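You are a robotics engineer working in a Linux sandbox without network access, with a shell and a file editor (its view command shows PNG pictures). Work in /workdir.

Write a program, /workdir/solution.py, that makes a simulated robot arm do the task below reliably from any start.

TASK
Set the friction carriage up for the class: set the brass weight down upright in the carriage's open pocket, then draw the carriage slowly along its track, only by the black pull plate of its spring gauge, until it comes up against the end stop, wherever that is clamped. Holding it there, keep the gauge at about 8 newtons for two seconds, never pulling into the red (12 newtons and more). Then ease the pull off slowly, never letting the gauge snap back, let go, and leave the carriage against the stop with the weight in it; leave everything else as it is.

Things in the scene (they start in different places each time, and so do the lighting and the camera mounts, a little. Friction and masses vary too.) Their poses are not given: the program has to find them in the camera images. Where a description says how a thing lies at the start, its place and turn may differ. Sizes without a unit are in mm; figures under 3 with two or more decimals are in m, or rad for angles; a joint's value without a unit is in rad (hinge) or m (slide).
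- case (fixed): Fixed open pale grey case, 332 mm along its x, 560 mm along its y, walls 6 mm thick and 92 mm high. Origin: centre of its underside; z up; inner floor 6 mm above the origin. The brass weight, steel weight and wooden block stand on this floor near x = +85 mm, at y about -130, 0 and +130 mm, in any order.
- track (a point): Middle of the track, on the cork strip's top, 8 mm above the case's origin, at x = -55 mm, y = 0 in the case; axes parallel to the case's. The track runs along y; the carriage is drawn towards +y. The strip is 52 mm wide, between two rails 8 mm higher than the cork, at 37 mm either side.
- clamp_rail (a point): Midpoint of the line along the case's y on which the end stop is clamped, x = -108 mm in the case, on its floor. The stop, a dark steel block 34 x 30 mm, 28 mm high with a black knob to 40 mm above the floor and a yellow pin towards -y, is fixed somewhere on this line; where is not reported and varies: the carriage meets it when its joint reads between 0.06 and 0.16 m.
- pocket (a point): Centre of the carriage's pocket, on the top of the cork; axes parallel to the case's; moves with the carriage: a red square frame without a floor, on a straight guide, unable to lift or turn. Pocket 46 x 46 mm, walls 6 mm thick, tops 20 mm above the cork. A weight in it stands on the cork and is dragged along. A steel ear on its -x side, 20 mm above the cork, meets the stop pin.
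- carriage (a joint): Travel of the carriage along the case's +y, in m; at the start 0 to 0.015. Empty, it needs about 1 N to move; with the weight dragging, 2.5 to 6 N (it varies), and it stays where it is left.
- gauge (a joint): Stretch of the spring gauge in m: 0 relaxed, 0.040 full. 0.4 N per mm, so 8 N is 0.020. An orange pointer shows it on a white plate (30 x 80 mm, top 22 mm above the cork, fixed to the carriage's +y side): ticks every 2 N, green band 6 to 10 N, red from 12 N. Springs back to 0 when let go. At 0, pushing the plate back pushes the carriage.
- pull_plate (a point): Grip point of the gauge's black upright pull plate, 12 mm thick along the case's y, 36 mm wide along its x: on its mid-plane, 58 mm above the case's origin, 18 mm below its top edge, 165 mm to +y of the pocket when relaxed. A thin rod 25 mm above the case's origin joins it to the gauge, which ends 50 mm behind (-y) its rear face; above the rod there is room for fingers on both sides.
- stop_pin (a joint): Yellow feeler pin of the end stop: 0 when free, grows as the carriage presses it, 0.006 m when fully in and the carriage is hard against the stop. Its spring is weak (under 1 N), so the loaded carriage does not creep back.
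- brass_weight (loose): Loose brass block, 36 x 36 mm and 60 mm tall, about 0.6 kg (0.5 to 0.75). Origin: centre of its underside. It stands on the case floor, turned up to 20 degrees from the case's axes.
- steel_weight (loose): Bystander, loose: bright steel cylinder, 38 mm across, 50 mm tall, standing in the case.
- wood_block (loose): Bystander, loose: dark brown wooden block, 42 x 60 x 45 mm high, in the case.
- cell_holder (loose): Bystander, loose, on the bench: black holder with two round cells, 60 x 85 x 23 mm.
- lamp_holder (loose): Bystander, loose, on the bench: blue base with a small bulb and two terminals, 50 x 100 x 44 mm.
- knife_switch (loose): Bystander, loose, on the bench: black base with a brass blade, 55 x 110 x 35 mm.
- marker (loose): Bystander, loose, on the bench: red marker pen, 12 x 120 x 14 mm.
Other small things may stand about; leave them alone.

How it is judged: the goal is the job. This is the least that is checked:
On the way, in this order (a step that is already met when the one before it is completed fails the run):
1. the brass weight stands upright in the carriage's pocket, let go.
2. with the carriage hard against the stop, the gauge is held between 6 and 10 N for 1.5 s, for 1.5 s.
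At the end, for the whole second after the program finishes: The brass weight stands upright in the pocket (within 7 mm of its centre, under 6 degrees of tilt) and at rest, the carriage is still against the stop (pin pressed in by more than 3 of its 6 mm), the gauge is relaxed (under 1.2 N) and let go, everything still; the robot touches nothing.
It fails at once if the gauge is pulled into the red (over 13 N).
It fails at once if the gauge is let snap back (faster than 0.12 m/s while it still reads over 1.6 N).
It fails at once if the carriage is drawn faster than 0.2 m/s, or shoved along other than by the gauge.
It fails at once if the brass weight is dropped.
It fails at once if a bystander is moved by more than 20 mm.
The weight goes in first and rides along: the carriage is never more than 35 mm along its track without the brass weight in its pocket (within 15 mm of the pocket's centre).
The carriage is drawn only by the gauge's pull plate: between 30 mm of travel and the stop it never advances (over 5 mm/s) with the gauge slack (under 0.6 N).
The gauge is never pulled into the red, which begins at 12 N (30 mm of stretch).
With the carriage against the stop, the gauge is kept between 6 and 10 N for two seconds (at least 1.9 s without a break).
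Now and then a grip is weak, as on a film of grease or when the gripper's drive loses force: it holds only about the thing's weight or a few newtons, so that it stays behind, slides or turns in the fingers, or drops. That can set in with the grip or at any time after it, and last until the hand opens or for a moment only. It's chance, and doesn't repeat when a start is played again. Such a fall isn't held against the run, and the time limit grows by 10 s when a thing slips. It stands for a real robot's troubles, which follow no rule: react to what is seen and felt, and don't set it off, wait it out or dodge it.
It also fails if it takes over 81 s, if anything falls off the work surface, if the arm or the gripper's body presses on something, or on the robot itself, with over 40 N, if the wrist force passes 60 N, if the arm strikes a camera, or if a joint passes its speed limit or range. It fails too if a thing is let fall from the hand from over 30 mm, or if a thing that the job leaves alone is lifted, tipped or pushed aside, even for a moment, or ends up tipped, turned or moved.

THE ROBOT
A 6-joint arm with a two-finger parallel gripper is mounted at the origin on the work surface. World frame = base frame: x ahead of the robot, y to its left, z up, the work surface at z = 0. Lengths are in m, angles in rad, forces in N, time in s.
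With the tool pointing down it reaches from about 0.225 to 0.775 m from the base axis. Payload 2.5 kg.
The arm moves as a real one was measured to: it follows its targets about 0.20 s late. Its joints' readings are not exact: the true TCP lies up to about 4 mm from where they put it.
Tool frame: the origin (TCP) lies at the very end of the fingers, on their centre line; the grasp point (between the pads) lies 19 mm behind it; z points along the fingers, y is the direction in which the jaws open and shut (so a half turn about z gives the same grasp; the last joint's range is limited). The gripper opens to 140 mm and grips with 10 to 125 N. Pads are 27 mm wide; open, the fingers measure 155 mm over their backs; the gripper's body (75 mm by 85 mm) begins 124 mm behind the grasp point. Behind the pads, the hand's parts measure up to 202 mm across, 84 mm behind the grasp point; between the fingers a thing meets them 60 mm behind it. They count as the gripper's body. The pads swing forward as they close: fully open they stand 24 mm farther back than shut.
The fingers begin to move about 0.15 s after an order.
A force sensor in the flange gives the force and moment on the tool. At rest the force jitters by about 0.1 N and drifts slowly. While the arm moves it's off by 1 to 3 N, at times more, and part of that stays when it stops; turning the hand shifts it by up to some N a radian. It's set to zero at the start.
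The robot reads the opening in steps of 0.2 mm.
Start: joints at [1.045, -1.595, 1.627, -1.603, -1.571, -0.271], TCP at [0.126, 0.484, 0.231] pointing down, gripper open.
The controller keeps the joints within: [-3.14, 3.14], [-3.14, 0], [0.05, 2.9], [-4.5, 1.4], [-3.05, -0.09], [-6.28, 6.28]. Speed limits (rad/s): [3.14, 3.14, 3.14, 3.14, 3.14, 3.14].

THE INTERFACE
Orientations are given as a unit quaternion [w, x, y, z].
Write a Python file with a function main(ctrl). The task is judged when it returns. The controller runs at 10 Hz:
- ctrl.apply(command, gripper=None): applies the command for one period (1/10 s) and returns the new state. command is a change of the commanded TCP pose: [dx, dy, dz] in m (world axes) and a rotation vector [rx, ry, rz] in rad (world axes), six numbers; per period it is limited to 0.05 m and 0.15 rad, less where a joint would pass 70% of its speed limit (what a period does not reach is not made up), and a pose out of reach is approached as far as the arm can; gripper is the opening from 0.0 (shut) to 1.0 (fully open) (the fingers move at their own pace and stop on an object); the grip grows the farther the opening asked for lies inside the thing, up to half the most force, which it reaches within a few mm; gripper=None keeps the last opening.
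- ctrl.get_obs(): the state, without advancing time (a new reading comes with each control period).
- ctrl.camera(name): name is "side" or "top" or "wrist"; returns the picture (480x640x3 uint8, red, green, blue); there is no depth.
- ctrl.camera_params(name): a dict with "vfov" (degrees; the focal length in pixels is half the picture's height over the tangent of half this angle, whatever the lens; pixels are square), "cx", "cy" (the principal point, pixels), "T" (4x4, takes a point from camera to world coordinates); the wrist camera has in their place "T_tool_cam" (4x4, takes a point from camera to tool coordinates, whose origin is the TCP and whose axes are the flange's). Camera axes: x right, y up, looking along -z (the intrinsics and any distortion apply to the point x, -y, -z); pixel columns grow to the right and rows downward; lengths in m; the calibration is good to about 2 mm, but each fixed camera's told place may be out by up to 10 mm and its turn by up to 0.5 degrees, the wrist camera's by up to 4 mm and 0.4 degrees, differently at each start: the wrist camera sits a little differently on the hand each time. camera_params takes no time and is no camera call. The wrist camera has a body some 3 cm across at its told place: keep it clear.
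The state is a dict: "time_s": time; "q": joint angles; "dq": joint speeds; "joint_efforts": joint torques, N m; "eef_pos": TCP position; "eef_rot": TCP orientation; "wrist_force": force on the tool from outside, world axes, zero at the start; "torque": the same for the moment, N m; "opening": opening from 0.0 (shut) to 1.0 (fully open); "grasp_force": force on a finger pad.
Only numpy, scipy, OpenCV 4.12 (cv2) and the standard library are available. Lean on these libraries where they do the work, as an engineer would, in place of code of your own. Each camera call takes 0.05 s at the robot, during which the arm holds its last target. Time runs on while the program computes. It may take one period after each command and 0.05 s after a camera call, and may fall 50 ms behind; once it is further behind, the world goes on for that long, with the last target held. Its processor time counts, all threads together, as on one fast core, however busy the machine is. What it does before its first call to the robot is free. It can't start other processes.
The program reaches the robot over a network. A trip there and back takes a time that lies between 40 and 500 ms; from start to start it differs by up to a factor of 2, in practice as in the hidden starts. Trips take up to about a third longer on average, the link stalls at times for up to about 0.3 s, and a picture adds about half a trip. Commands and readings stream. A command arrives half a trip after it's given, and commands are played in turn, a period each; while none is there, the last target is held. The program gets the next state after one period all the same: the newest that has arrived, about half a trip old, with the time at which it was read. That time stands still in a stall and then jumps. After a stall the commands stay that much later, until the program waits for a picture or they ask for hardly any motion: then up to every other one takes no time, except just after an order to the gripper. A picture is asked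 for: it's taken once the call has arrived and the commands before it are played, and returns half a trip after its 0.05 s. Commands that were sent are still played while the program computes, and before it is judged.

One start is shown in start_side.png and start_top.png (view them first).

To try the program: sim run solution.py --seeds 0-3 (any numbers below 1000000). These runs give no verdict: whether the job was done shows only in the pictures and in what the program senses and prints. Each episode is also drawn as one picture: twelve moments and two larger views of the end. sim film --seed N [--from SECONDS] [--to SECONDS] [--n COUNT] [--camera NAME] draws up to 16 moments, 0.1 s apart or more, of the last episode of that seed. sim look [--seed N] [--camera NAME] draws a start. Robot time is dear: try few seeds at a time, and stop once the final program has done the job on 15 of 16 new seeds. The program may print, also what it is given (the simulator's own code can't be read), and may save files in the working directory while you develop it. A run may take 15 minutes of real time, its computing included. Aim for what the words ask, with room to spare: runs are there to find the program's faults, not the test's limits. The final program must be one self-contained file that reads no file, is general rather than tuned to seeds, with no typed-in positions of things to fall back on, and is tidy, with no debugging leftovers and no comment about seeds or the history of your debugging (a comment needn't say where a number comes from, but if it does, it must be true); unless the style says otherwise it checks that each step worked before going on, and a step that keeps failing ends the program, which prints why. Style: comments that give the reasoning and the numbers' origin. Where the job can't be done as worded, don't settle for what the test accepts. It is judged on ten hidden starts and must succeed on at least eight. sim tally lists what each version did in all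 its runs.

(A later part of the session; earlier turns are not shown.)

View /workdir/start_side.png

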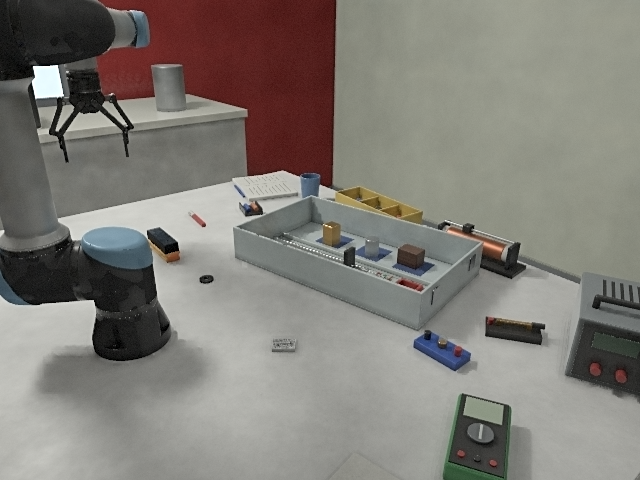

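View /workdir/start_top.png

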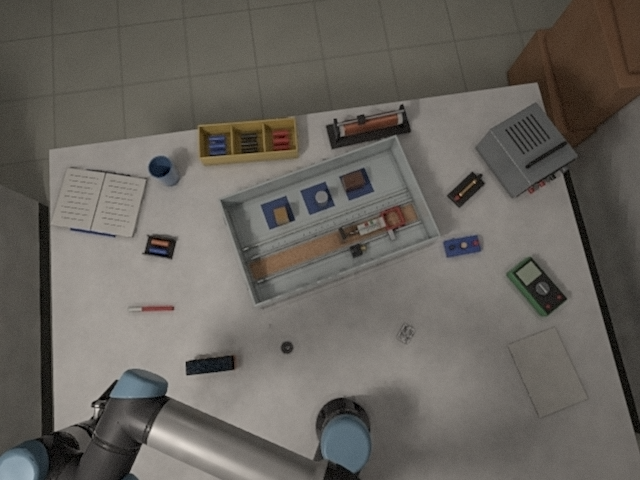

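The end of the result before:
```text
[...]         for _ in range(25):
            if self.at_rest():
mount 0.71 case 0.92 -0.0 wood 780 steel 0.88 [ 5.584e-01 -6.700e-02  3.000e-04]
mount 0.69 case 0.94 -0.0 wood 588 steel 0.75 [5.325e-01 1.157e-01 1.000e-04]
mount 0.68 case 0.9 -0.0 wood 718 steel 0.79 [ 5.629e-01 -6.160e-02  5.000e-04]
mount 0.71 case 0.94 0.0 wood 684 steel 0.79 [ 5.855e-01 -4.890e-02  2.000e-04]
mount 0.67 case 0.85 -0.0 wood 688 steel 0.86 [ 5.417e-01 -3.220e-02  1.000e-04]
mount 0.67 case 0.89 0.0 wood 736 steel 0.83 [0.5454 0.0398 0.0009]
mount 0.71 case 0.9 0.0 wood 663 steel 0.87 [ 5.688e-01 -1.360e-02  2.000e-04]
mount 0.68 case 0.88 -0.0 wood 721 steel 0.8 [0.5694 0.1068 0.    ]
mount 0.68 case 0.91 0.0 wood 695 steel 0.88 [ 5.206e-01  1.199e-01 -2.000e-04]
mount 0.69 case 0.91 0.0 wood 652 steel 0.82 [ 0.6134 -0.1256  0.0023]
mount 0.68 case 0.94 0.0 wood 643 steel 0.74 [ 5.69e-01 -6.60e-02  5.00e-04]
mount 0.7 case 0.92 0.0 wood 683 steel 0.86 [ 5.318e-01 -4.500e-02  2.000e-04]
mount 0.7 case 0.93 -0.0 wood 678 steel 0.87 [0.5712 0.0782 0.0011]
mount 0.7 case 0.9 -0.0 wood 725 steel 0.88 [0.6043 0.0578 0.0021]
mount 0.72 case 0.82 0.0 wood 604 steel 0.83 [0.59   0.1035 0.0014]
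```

```bash
cd /workdir; sim run solution.py --seeds 100-107
```

```text
seed 100: ran (44.83 s, 0.17 s of it while the program computed)
  peaks (forces smoothed over 0.04 s; joint_speed as a share of its limit): {'wrist_N': 9.81, 'joint_speed': 0.42}
  printed:
    Held 7.9 N against the stop.
    Done: the loaded carriage rests against the stop with the gauge relaxed.
seed 101: ran (55.41 s, 0.23 s of it while the program computed)
  peaks (forces smoothed over 0.04 s; joint_speed as a share of its limit): {'wrist_N': 9.55, 'joint_speed': 0.44}
  printed:
    load: the brass weight slid in the fingers.
    Held 7.9 N against the stop.
    Done: the loaded carriage rests against the stop with the gauge relaxed.
seed 102: ran (44.99 s, 0.14 s of it while the program computed)
  peaks (forces smoothed over 0.04 s; joint_speed as a share of its limit): {'wrist_N': 10.04, 'joint_speed': 0.43}
  printed:
    Held 7.8 N against the stop.
    Done: the loaded carriage rests against the stop with the gauge relaxed.
seed 103: ran (40.88 s, 0.12 s of it while the program computed)
  peaks (forces smoothed over 0.04 s; joint_speed as a share of its limit): {'wrist_N': 9.66, 'joint_speed': 0.45}
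  printed:
    Held 7.9 N against the stop.
    Done: the loaded carriage rests against the stop with the gauge relaxed.
seed 104: ran (41.73 s, 0.21 s of it while the program computed)
  peaks (forces smoothed over 0.04 s; joint_speed as a share of its limit): {'wrist_N': 9.57, 'joint_speed': 0.44}
  printed:
    Held 7.8 N against the stop.
    Done: the loaded carriage rests against the stop with the gauge relaxed.
seed 105: ran (39.98 s, 0.17 s of it while the program computed)
  peaks (forces smoothed over 0.04 s; joint_speed as a share of its limit): {'wrist_N': 8.12, 'joint_speed': 0.43}
  printed:
    Held 8.0 N against the stop.
    Done: the loaded carriage rests against the stop with the gauge relaxed.
seed 106: ran (40.97 s, 0.17 s of it while the program computed)
  peaks (forces smoothed over 0.04 s; joint_speed as a share of its limit): {'wrist_N': 9.1, 'joint_speed': 0.43}
  printed:
    Held 7.9 N against the stop.
    Done: the loaded carriage rests against the stop with the gauge relaxed.
seed 107: ran (41.88 s, 0.07 s of it while the program computed)
  peaks (forces smoothed over 0.04 s; joint_speed as a share of its limit): {'wrist_N': 9.45, 'joint_speed': 0.45}
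  printed:
    Held 7.9 N against the stop.
    Done: the loaded carriage rests against the stop with the gauge relaxed.
seed 100 drawn, picture: /workdir/pics/film_55_100.png
seed 101 drawn, picture: /workdir/pics/film_55_101.png
seed 102 drawn, picture: /workdir/pics/film_55_102.png
seed 103 drawn, picture: /workdir/pics/film_55_103.png
seed 104 drawn, picture: /workdir/pics/film_55_104.png
seed 105 drawn, picture: /workdir/pics/film_55_105.png
seed 106 drawn, picture: /workdir/pics/film_55_106.png
seed 107 drawn, picture: /workdir/pics/film_55_107.png
8 run
```

View /workdir/pics/film_55_101.png

```bash
cd /workdir; sim film --seed 101 --from 7.5 --to 13 --n 12 --camera wrist; sim run solution.py --seeds 108-115
```

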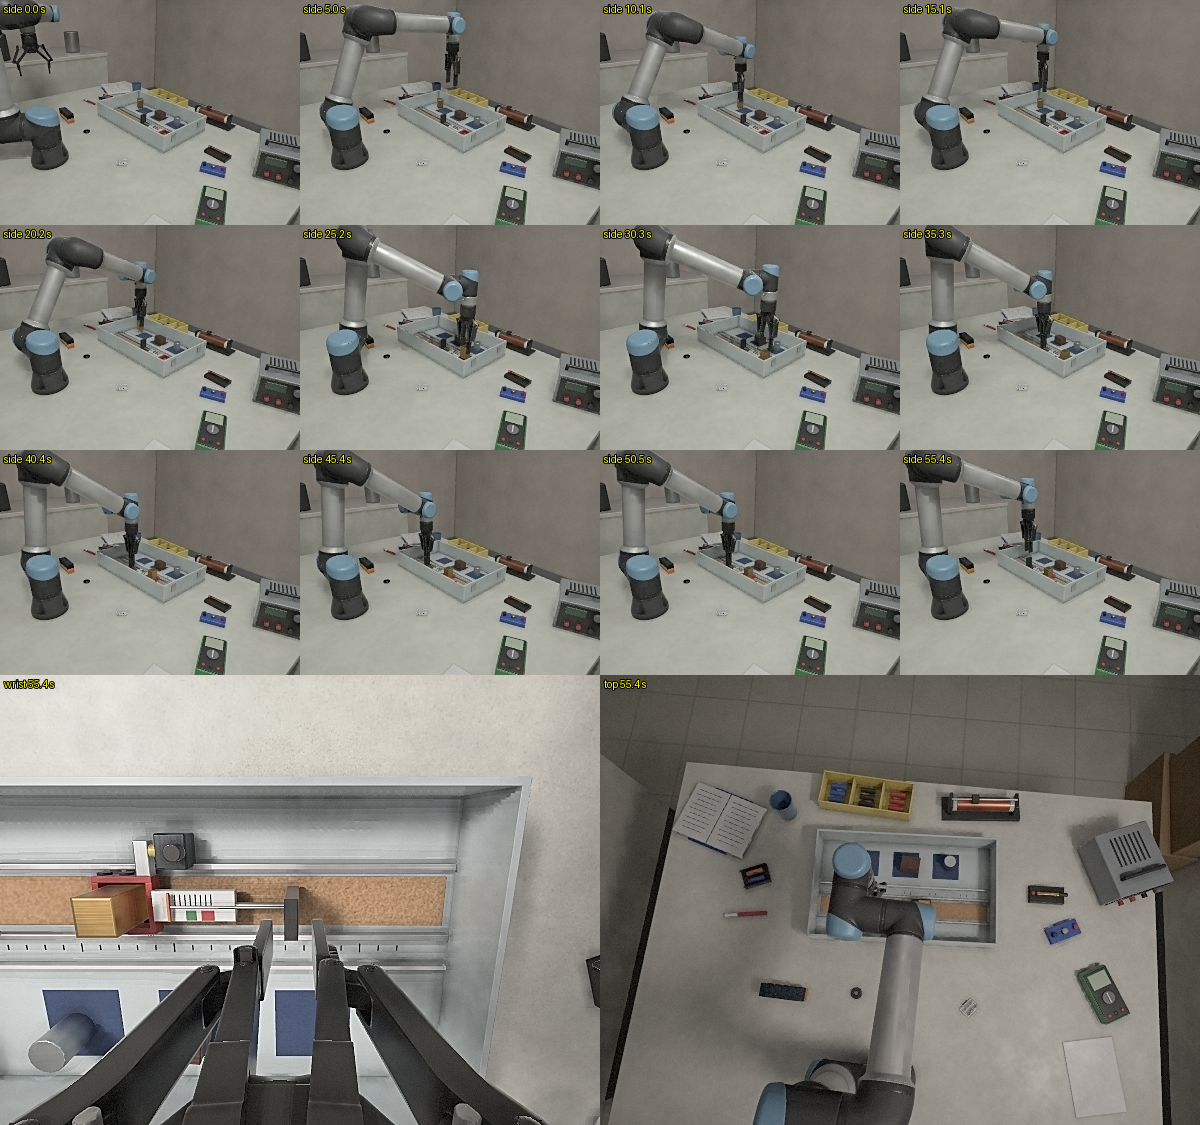

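```text
picture: /workdir/pics/part_3_101.png
seed 108: ran (40.32 s, 0.15 s of it while the program computed)
  peaks (forces smoothed over 0.04 s; joint_speed as a share of its limit): {'wrist_N': 8.69, 'joint_speed': 0.44}
  printed:
    Held 7.9 N against the stop.
    Done: the loaded carriage rests against the stop with the gauge relaxed.
seed 109: ran (44.24 s, 0.17 s of it while the program computed)
  peaks (forces smoothed over 0.04 s; joint_speed as a share of its limit): {'wrist_N': 8.17, 'joint_speed': 0.43}
  printed:
    Held 7.8 N against the stop.
    Done: the loaded carriage rests against the stop with the gauge relaxed.
seed 110: ran (45.1 s, 0.19 s of it while the program computed)
  peaks (forces smoothed over 0.04 s; joint_speed as a share of its limit): {'wrist_N': 30.16, 'joint_speed': 0.44}
  printed:
    Held 7.9 N against the stop.
    Done: the loaded carriage rests against the stop with the gauge relaxed.
seed 111: ran (42.55 s, 0.19 s of it while the program computed)
  peaks (forces smoothed over 0.04 s; joint_speed as a share of its limit): {'wrist_N': 8.95, 'joint_speed': 0.46}
  printed:
    Held 7.9 N against the stop.
    Done: the loaded carriage rests against the stop with the gauge relaxed.
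seed 112: ran (42.38 s, 0.16 s of it while the program computed)
  peaks (forces smoothed over 0.04 s; joint_speed as a share of its limit): {'wrist_N': 9.56, 'joint_speed': 0.43}
  printed:
    Held 7.9 N against the stop.
    Done: the loaded carriage rests against the stop with the gauge relaxed.
seed 113: ran (43.53 s, 0.14 s of it while the program computed)
  peaks (forces smoothed over 0.04 s; joint_speed as a share of its limit): {'wrist_N': 13.07, 'joint_speed': 0.46}
  printed:
    Held 7.8 N against the stop.
    Done: the loaded carriage rests against the stop with the gauge relaxed.
seed 114: ran (42.23 s, 0.12 s of it while the program computed)
  peaks (forces smoothed over 0.04 s; joint_speed as a share of its limit): {'wrist_N': 9.95, 'joint_speed': 0.46}
  printed:
    Held 7.9 N against the stop.
    Done: the loaded carriage rests against the stop with the gauge relaxed.
seed 115: ran (51.81 s, 0.2 s of it while the program computed)
  peaks (forces smoothed over 0.04 s; joint_speed as a share of its limit): {'wrist_N': 9.42, 'joint_speed': 0.45}
  printed:
    load: the brass weight slid in the fingers.
    Held 7.9 N against the stop.
    Done: the loaded carriage rests against the stop with the gauge relaxed.
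seed 108 drawn, picture: /workdir/pics/film_63_108.png
seed 109 drawn, picture: /workdir/pics/film_63_109.png
seed 110 drawn, picture: /workdir/pics/film_63_110.png
seed 111 drawn, picture: /workdir/pics/film_63_111.png
seed 112 drawn, picture: /workdir/pics/film_63_112.png
seed 113 drawn, picture: /workdir/pics/film_63_113.png
seed 114 drawn, picture: /workdir/pics/film_63_114.png
seed 115 drawn, picture: /workdir/pics/film_63_115.png
8 run
```

```bash
cd /workdir; sim film --seed 110 --from 5 --to 23 --n 16 --camera wrist; sim film --seed 115 --from 7 --to 11.5 --n 8 --camera wrist; python3 - <<'E'
import cv2,glob,numpy as np
ims=[cv2.putText(cv2.imread(glob.glob(f'pics/film_*_{s}.png')[0])[800:1000,20:400].copy(),str(s),(300,20),0,.7,(0,0,255),2) for s in range(100,116)]
cv2.imwrite('m.png',cv2.resize(np.vstack([np.hstack(ims[i:i+4]) for i in range(0,16,4)]),None,fx=1.3,fy=1.3))
a=[cv2.imread(glob.glob(f'pics/part_*_{s}.png')[-1]) for s in (101,115)]
cv2.imwrite('z.png',np.vstack(a))
E
ls pics/part*110*
```

View /workdir/m.png

View /workdir/z.png

View /workdir/pics/part_4_110.png

```text
picture: /workdir/pics/part_4_110.png
picture: /workdir/pics/part_5_115.png
pics/part_4_110.png
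```

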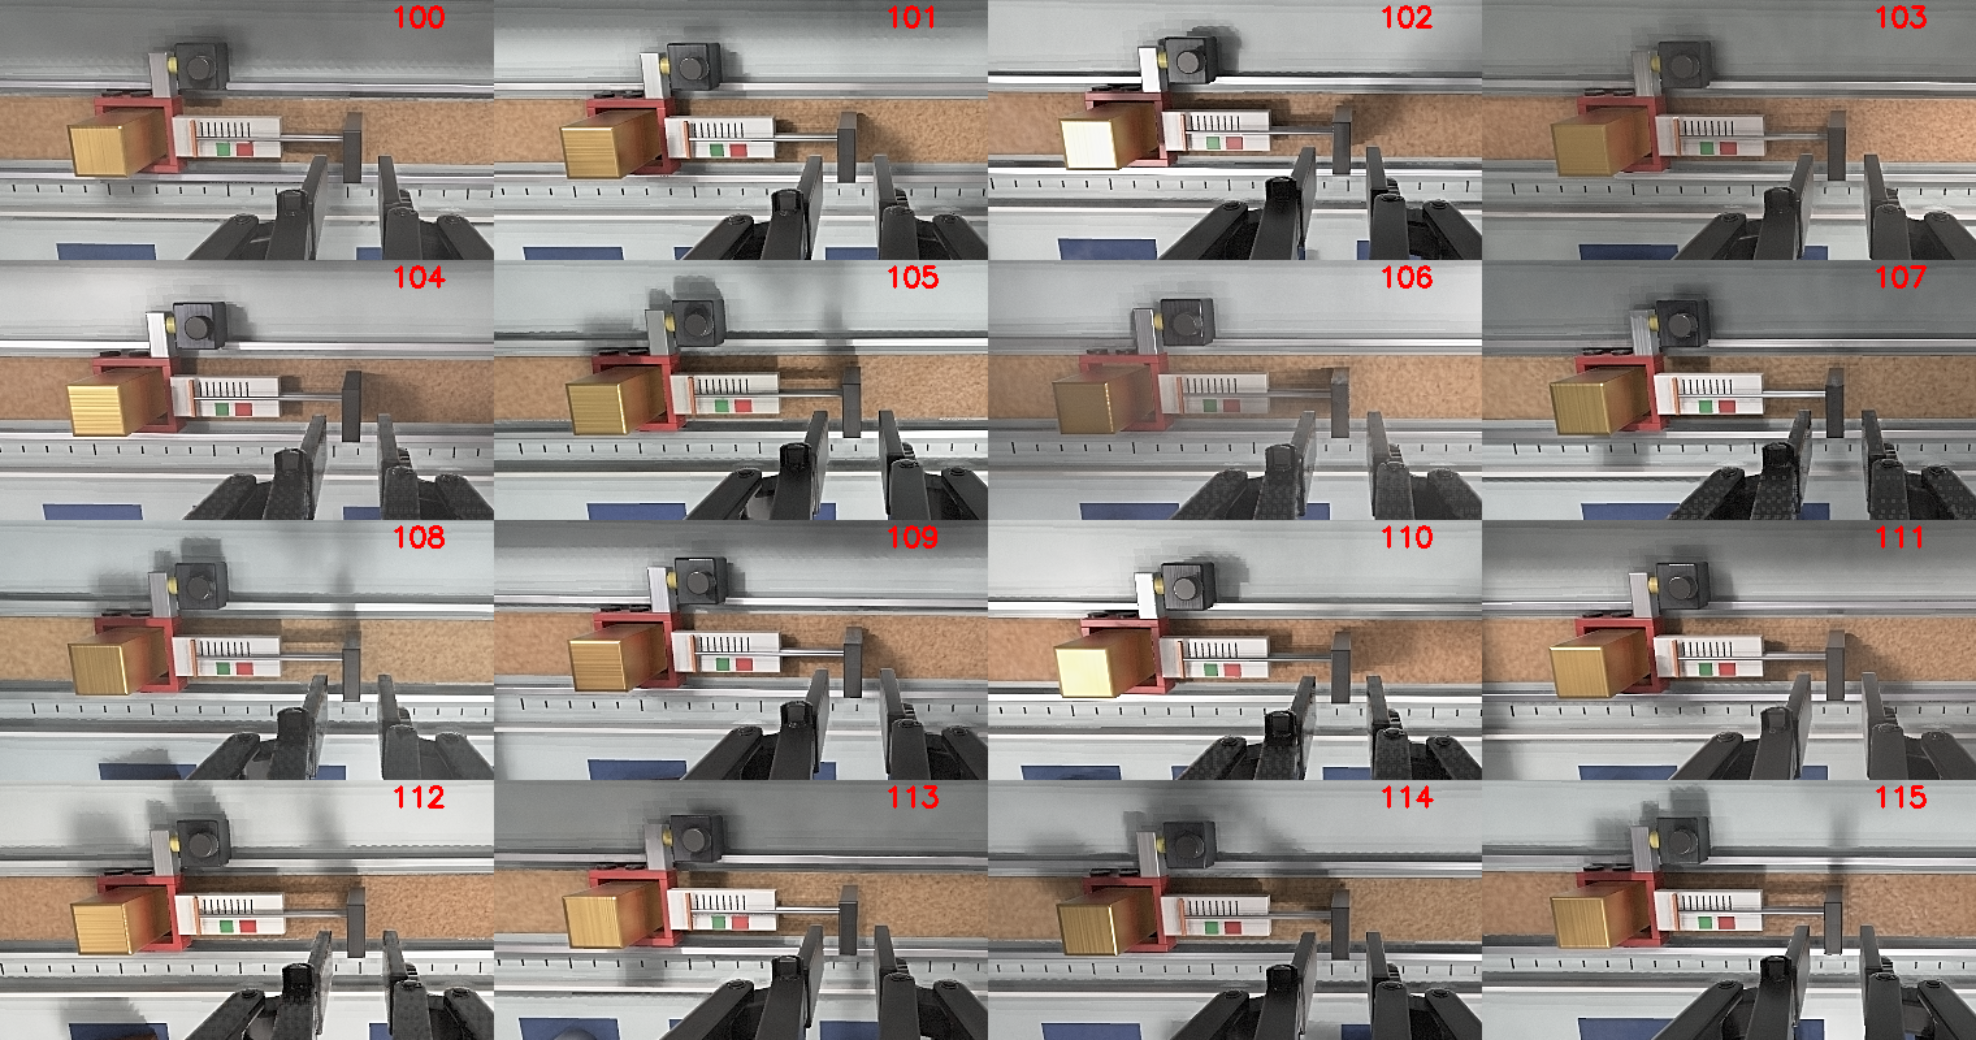

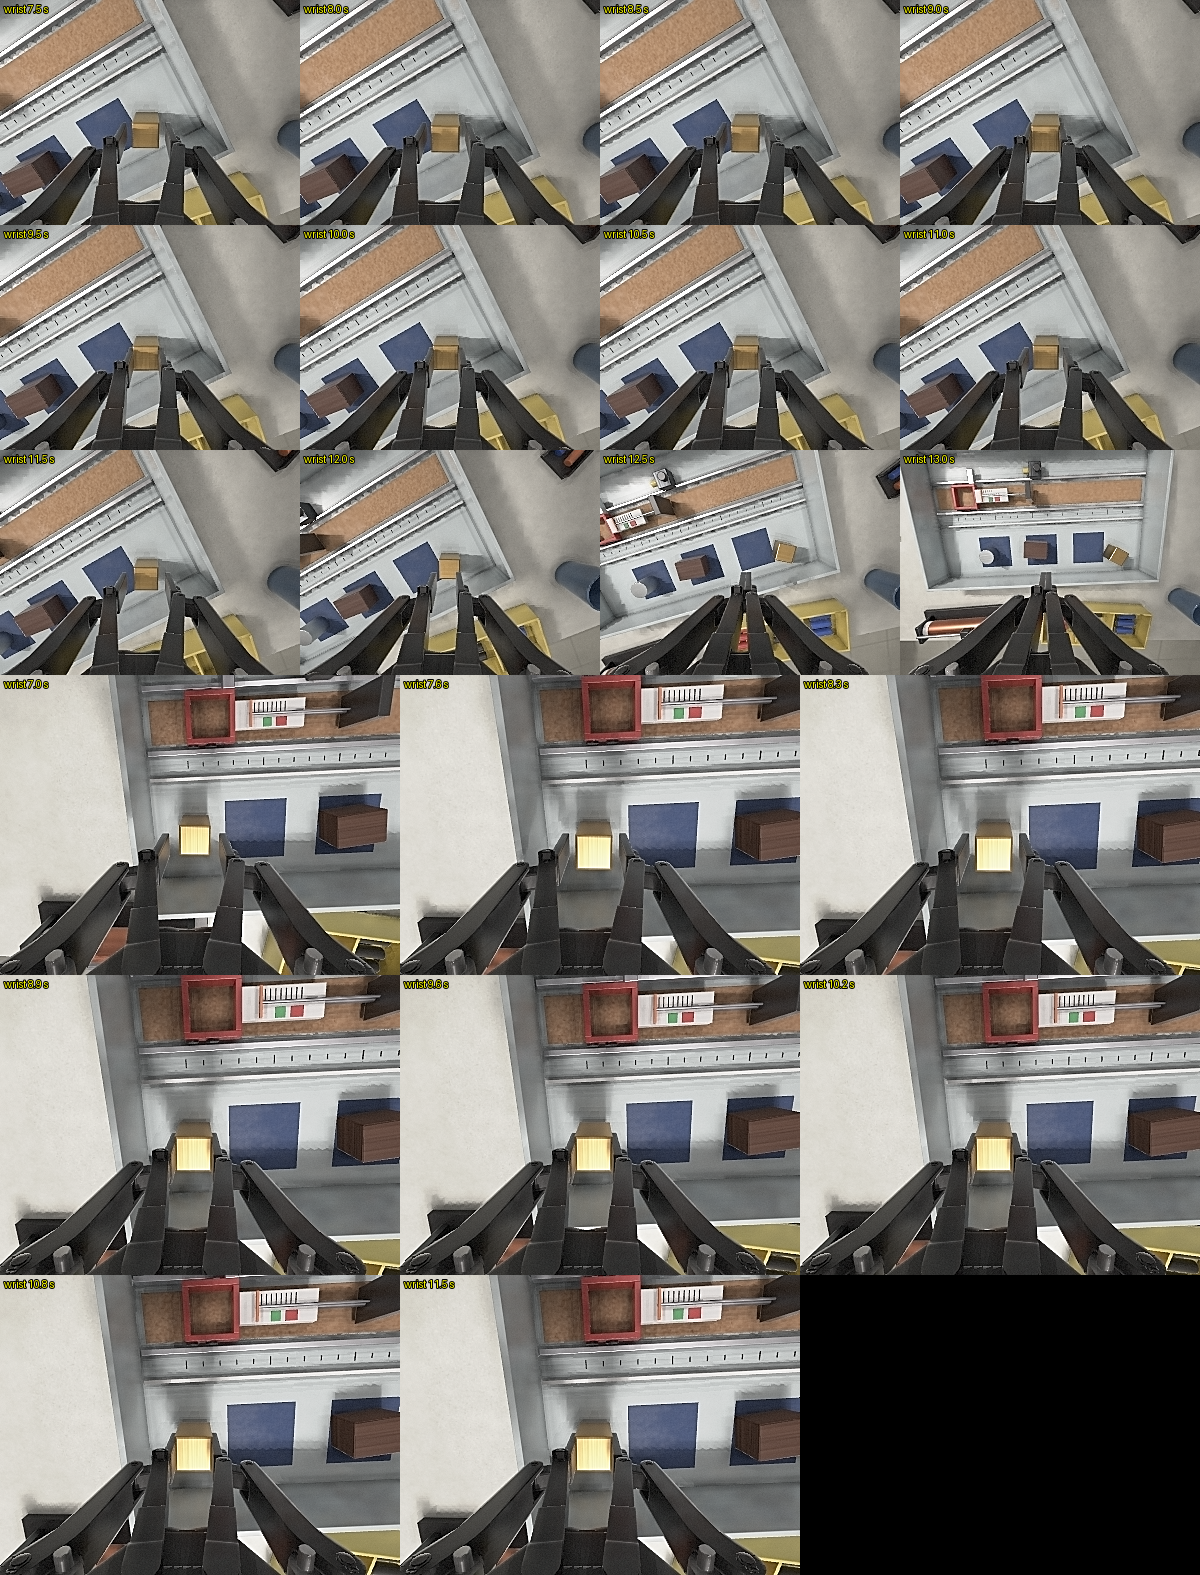

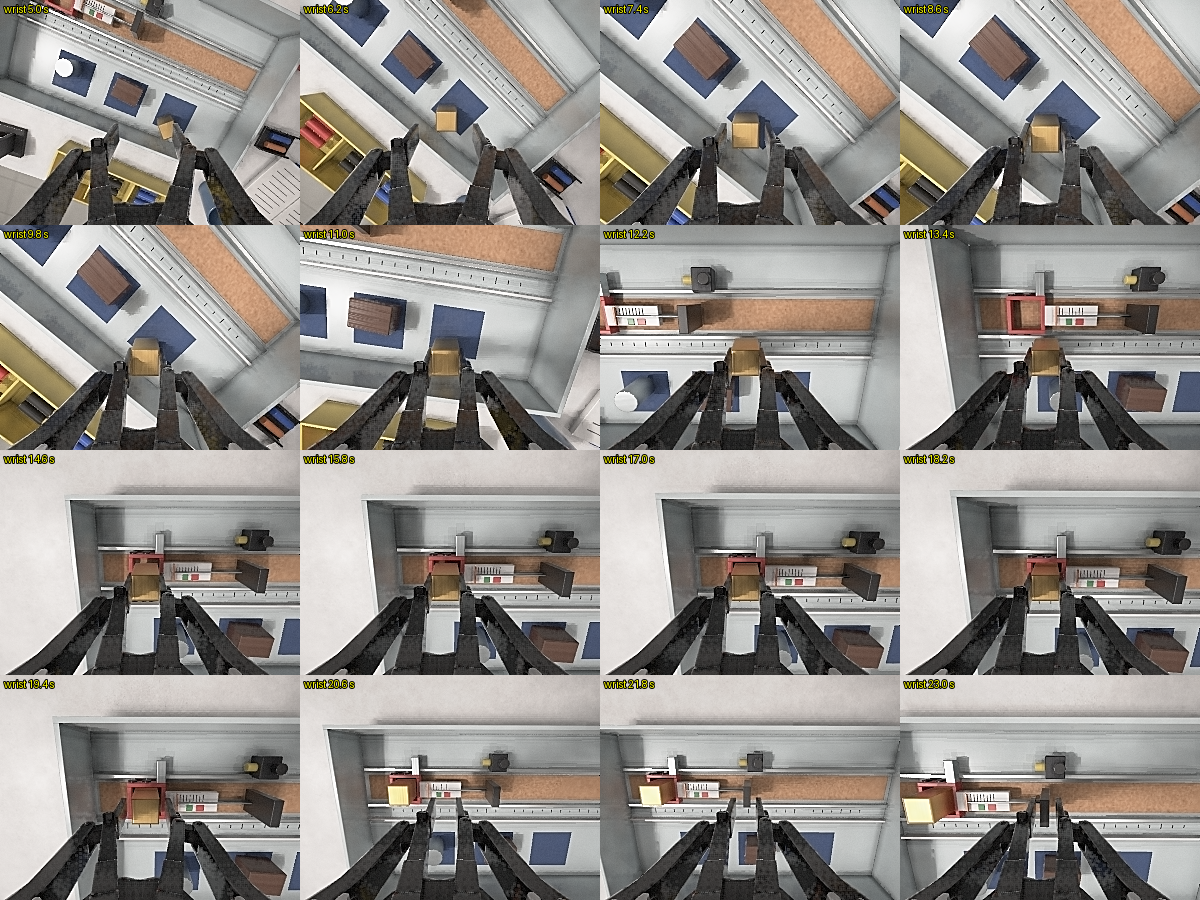

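```bash
cd /workdir; sim film --seed 110 --from 10 --to 17.5 --n 4 --camera wrist; sim film --seed 115 --from 9 --to 10.5 --n 4 --camera wrist; python3 - <<'E'
import cv2,numpy as np
rows=[]
for f in ('pics/part_6_110.png','pics/part_7_115.png'):
    a=cv2.imread(f); print(a.shape); h,w=a.shape[0]//2,a.shape[1]//2
    T=[a[i*h:(i+1)*h,j*w:(j+1)*w] for i in (0,1) for j in (0,1)]
    r=[cv2.resize(t[int(h*.45):int(h*.72),int(w*.39):int(w*.59)],(480,486),interpolation=2) for t in T]
    r=np.hstack(r); r[::60]=(0,255,0); rows.append(r)
cv2.imwrite('m.png',np.vstack(rows))
E
sim tally | tail -8
```

View /workdir/m.png

```text
picture: /workdir/pics/part_6_110.png
picture: /workdir/pics/part_7_115.png
(900, 1200, 3)
(900, 1200, 3)
version 18, dev.py: 1 runs, on seeds 14; peak wrist force 8 N, highest fall 21 mm, largest shift of a thing to be left alone 0 mm
version 19, dev.py: 1 runs, on seeds 11; peak wrist force 6 N, highest fall 2 mm, largest shift of a thing to be left alone 0 mm
version 20, dev.py: 1 runs, on seeds 9; peak wrist force 20 N, highest fall 5 mm, largest shift of a thing to be left alone 0 mm
version 21, dev.py: 1 runs, on seeds 9; peak wrist force 6 N, highest fall 1 mm, largest shift of a thing to be left alone 0 mm
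version 22, dev.py: 1 runs, on seeds 2; peak wrist force 8 N, highest fall 0 mm, largest shift of a thing to be left alone 0 mm
version 23, dev.py: 1 runs, on seeds 9; peak wrist force 10 N, highest fall 0 mm, largest shift of a thing to be left alone 0 mm
version 24, dev.py: 1 runs, on seeds 2; peak wrist force 10 N, highest fall 0 mm, largest shift of a thing to be left alone 0 mm
version 25, solution.py as it stands: 16 runs, on seeds 100-115; peak wrist force 30 N, highest fall 0 mm, largest shift of a thing to be left alone 0 mm
```

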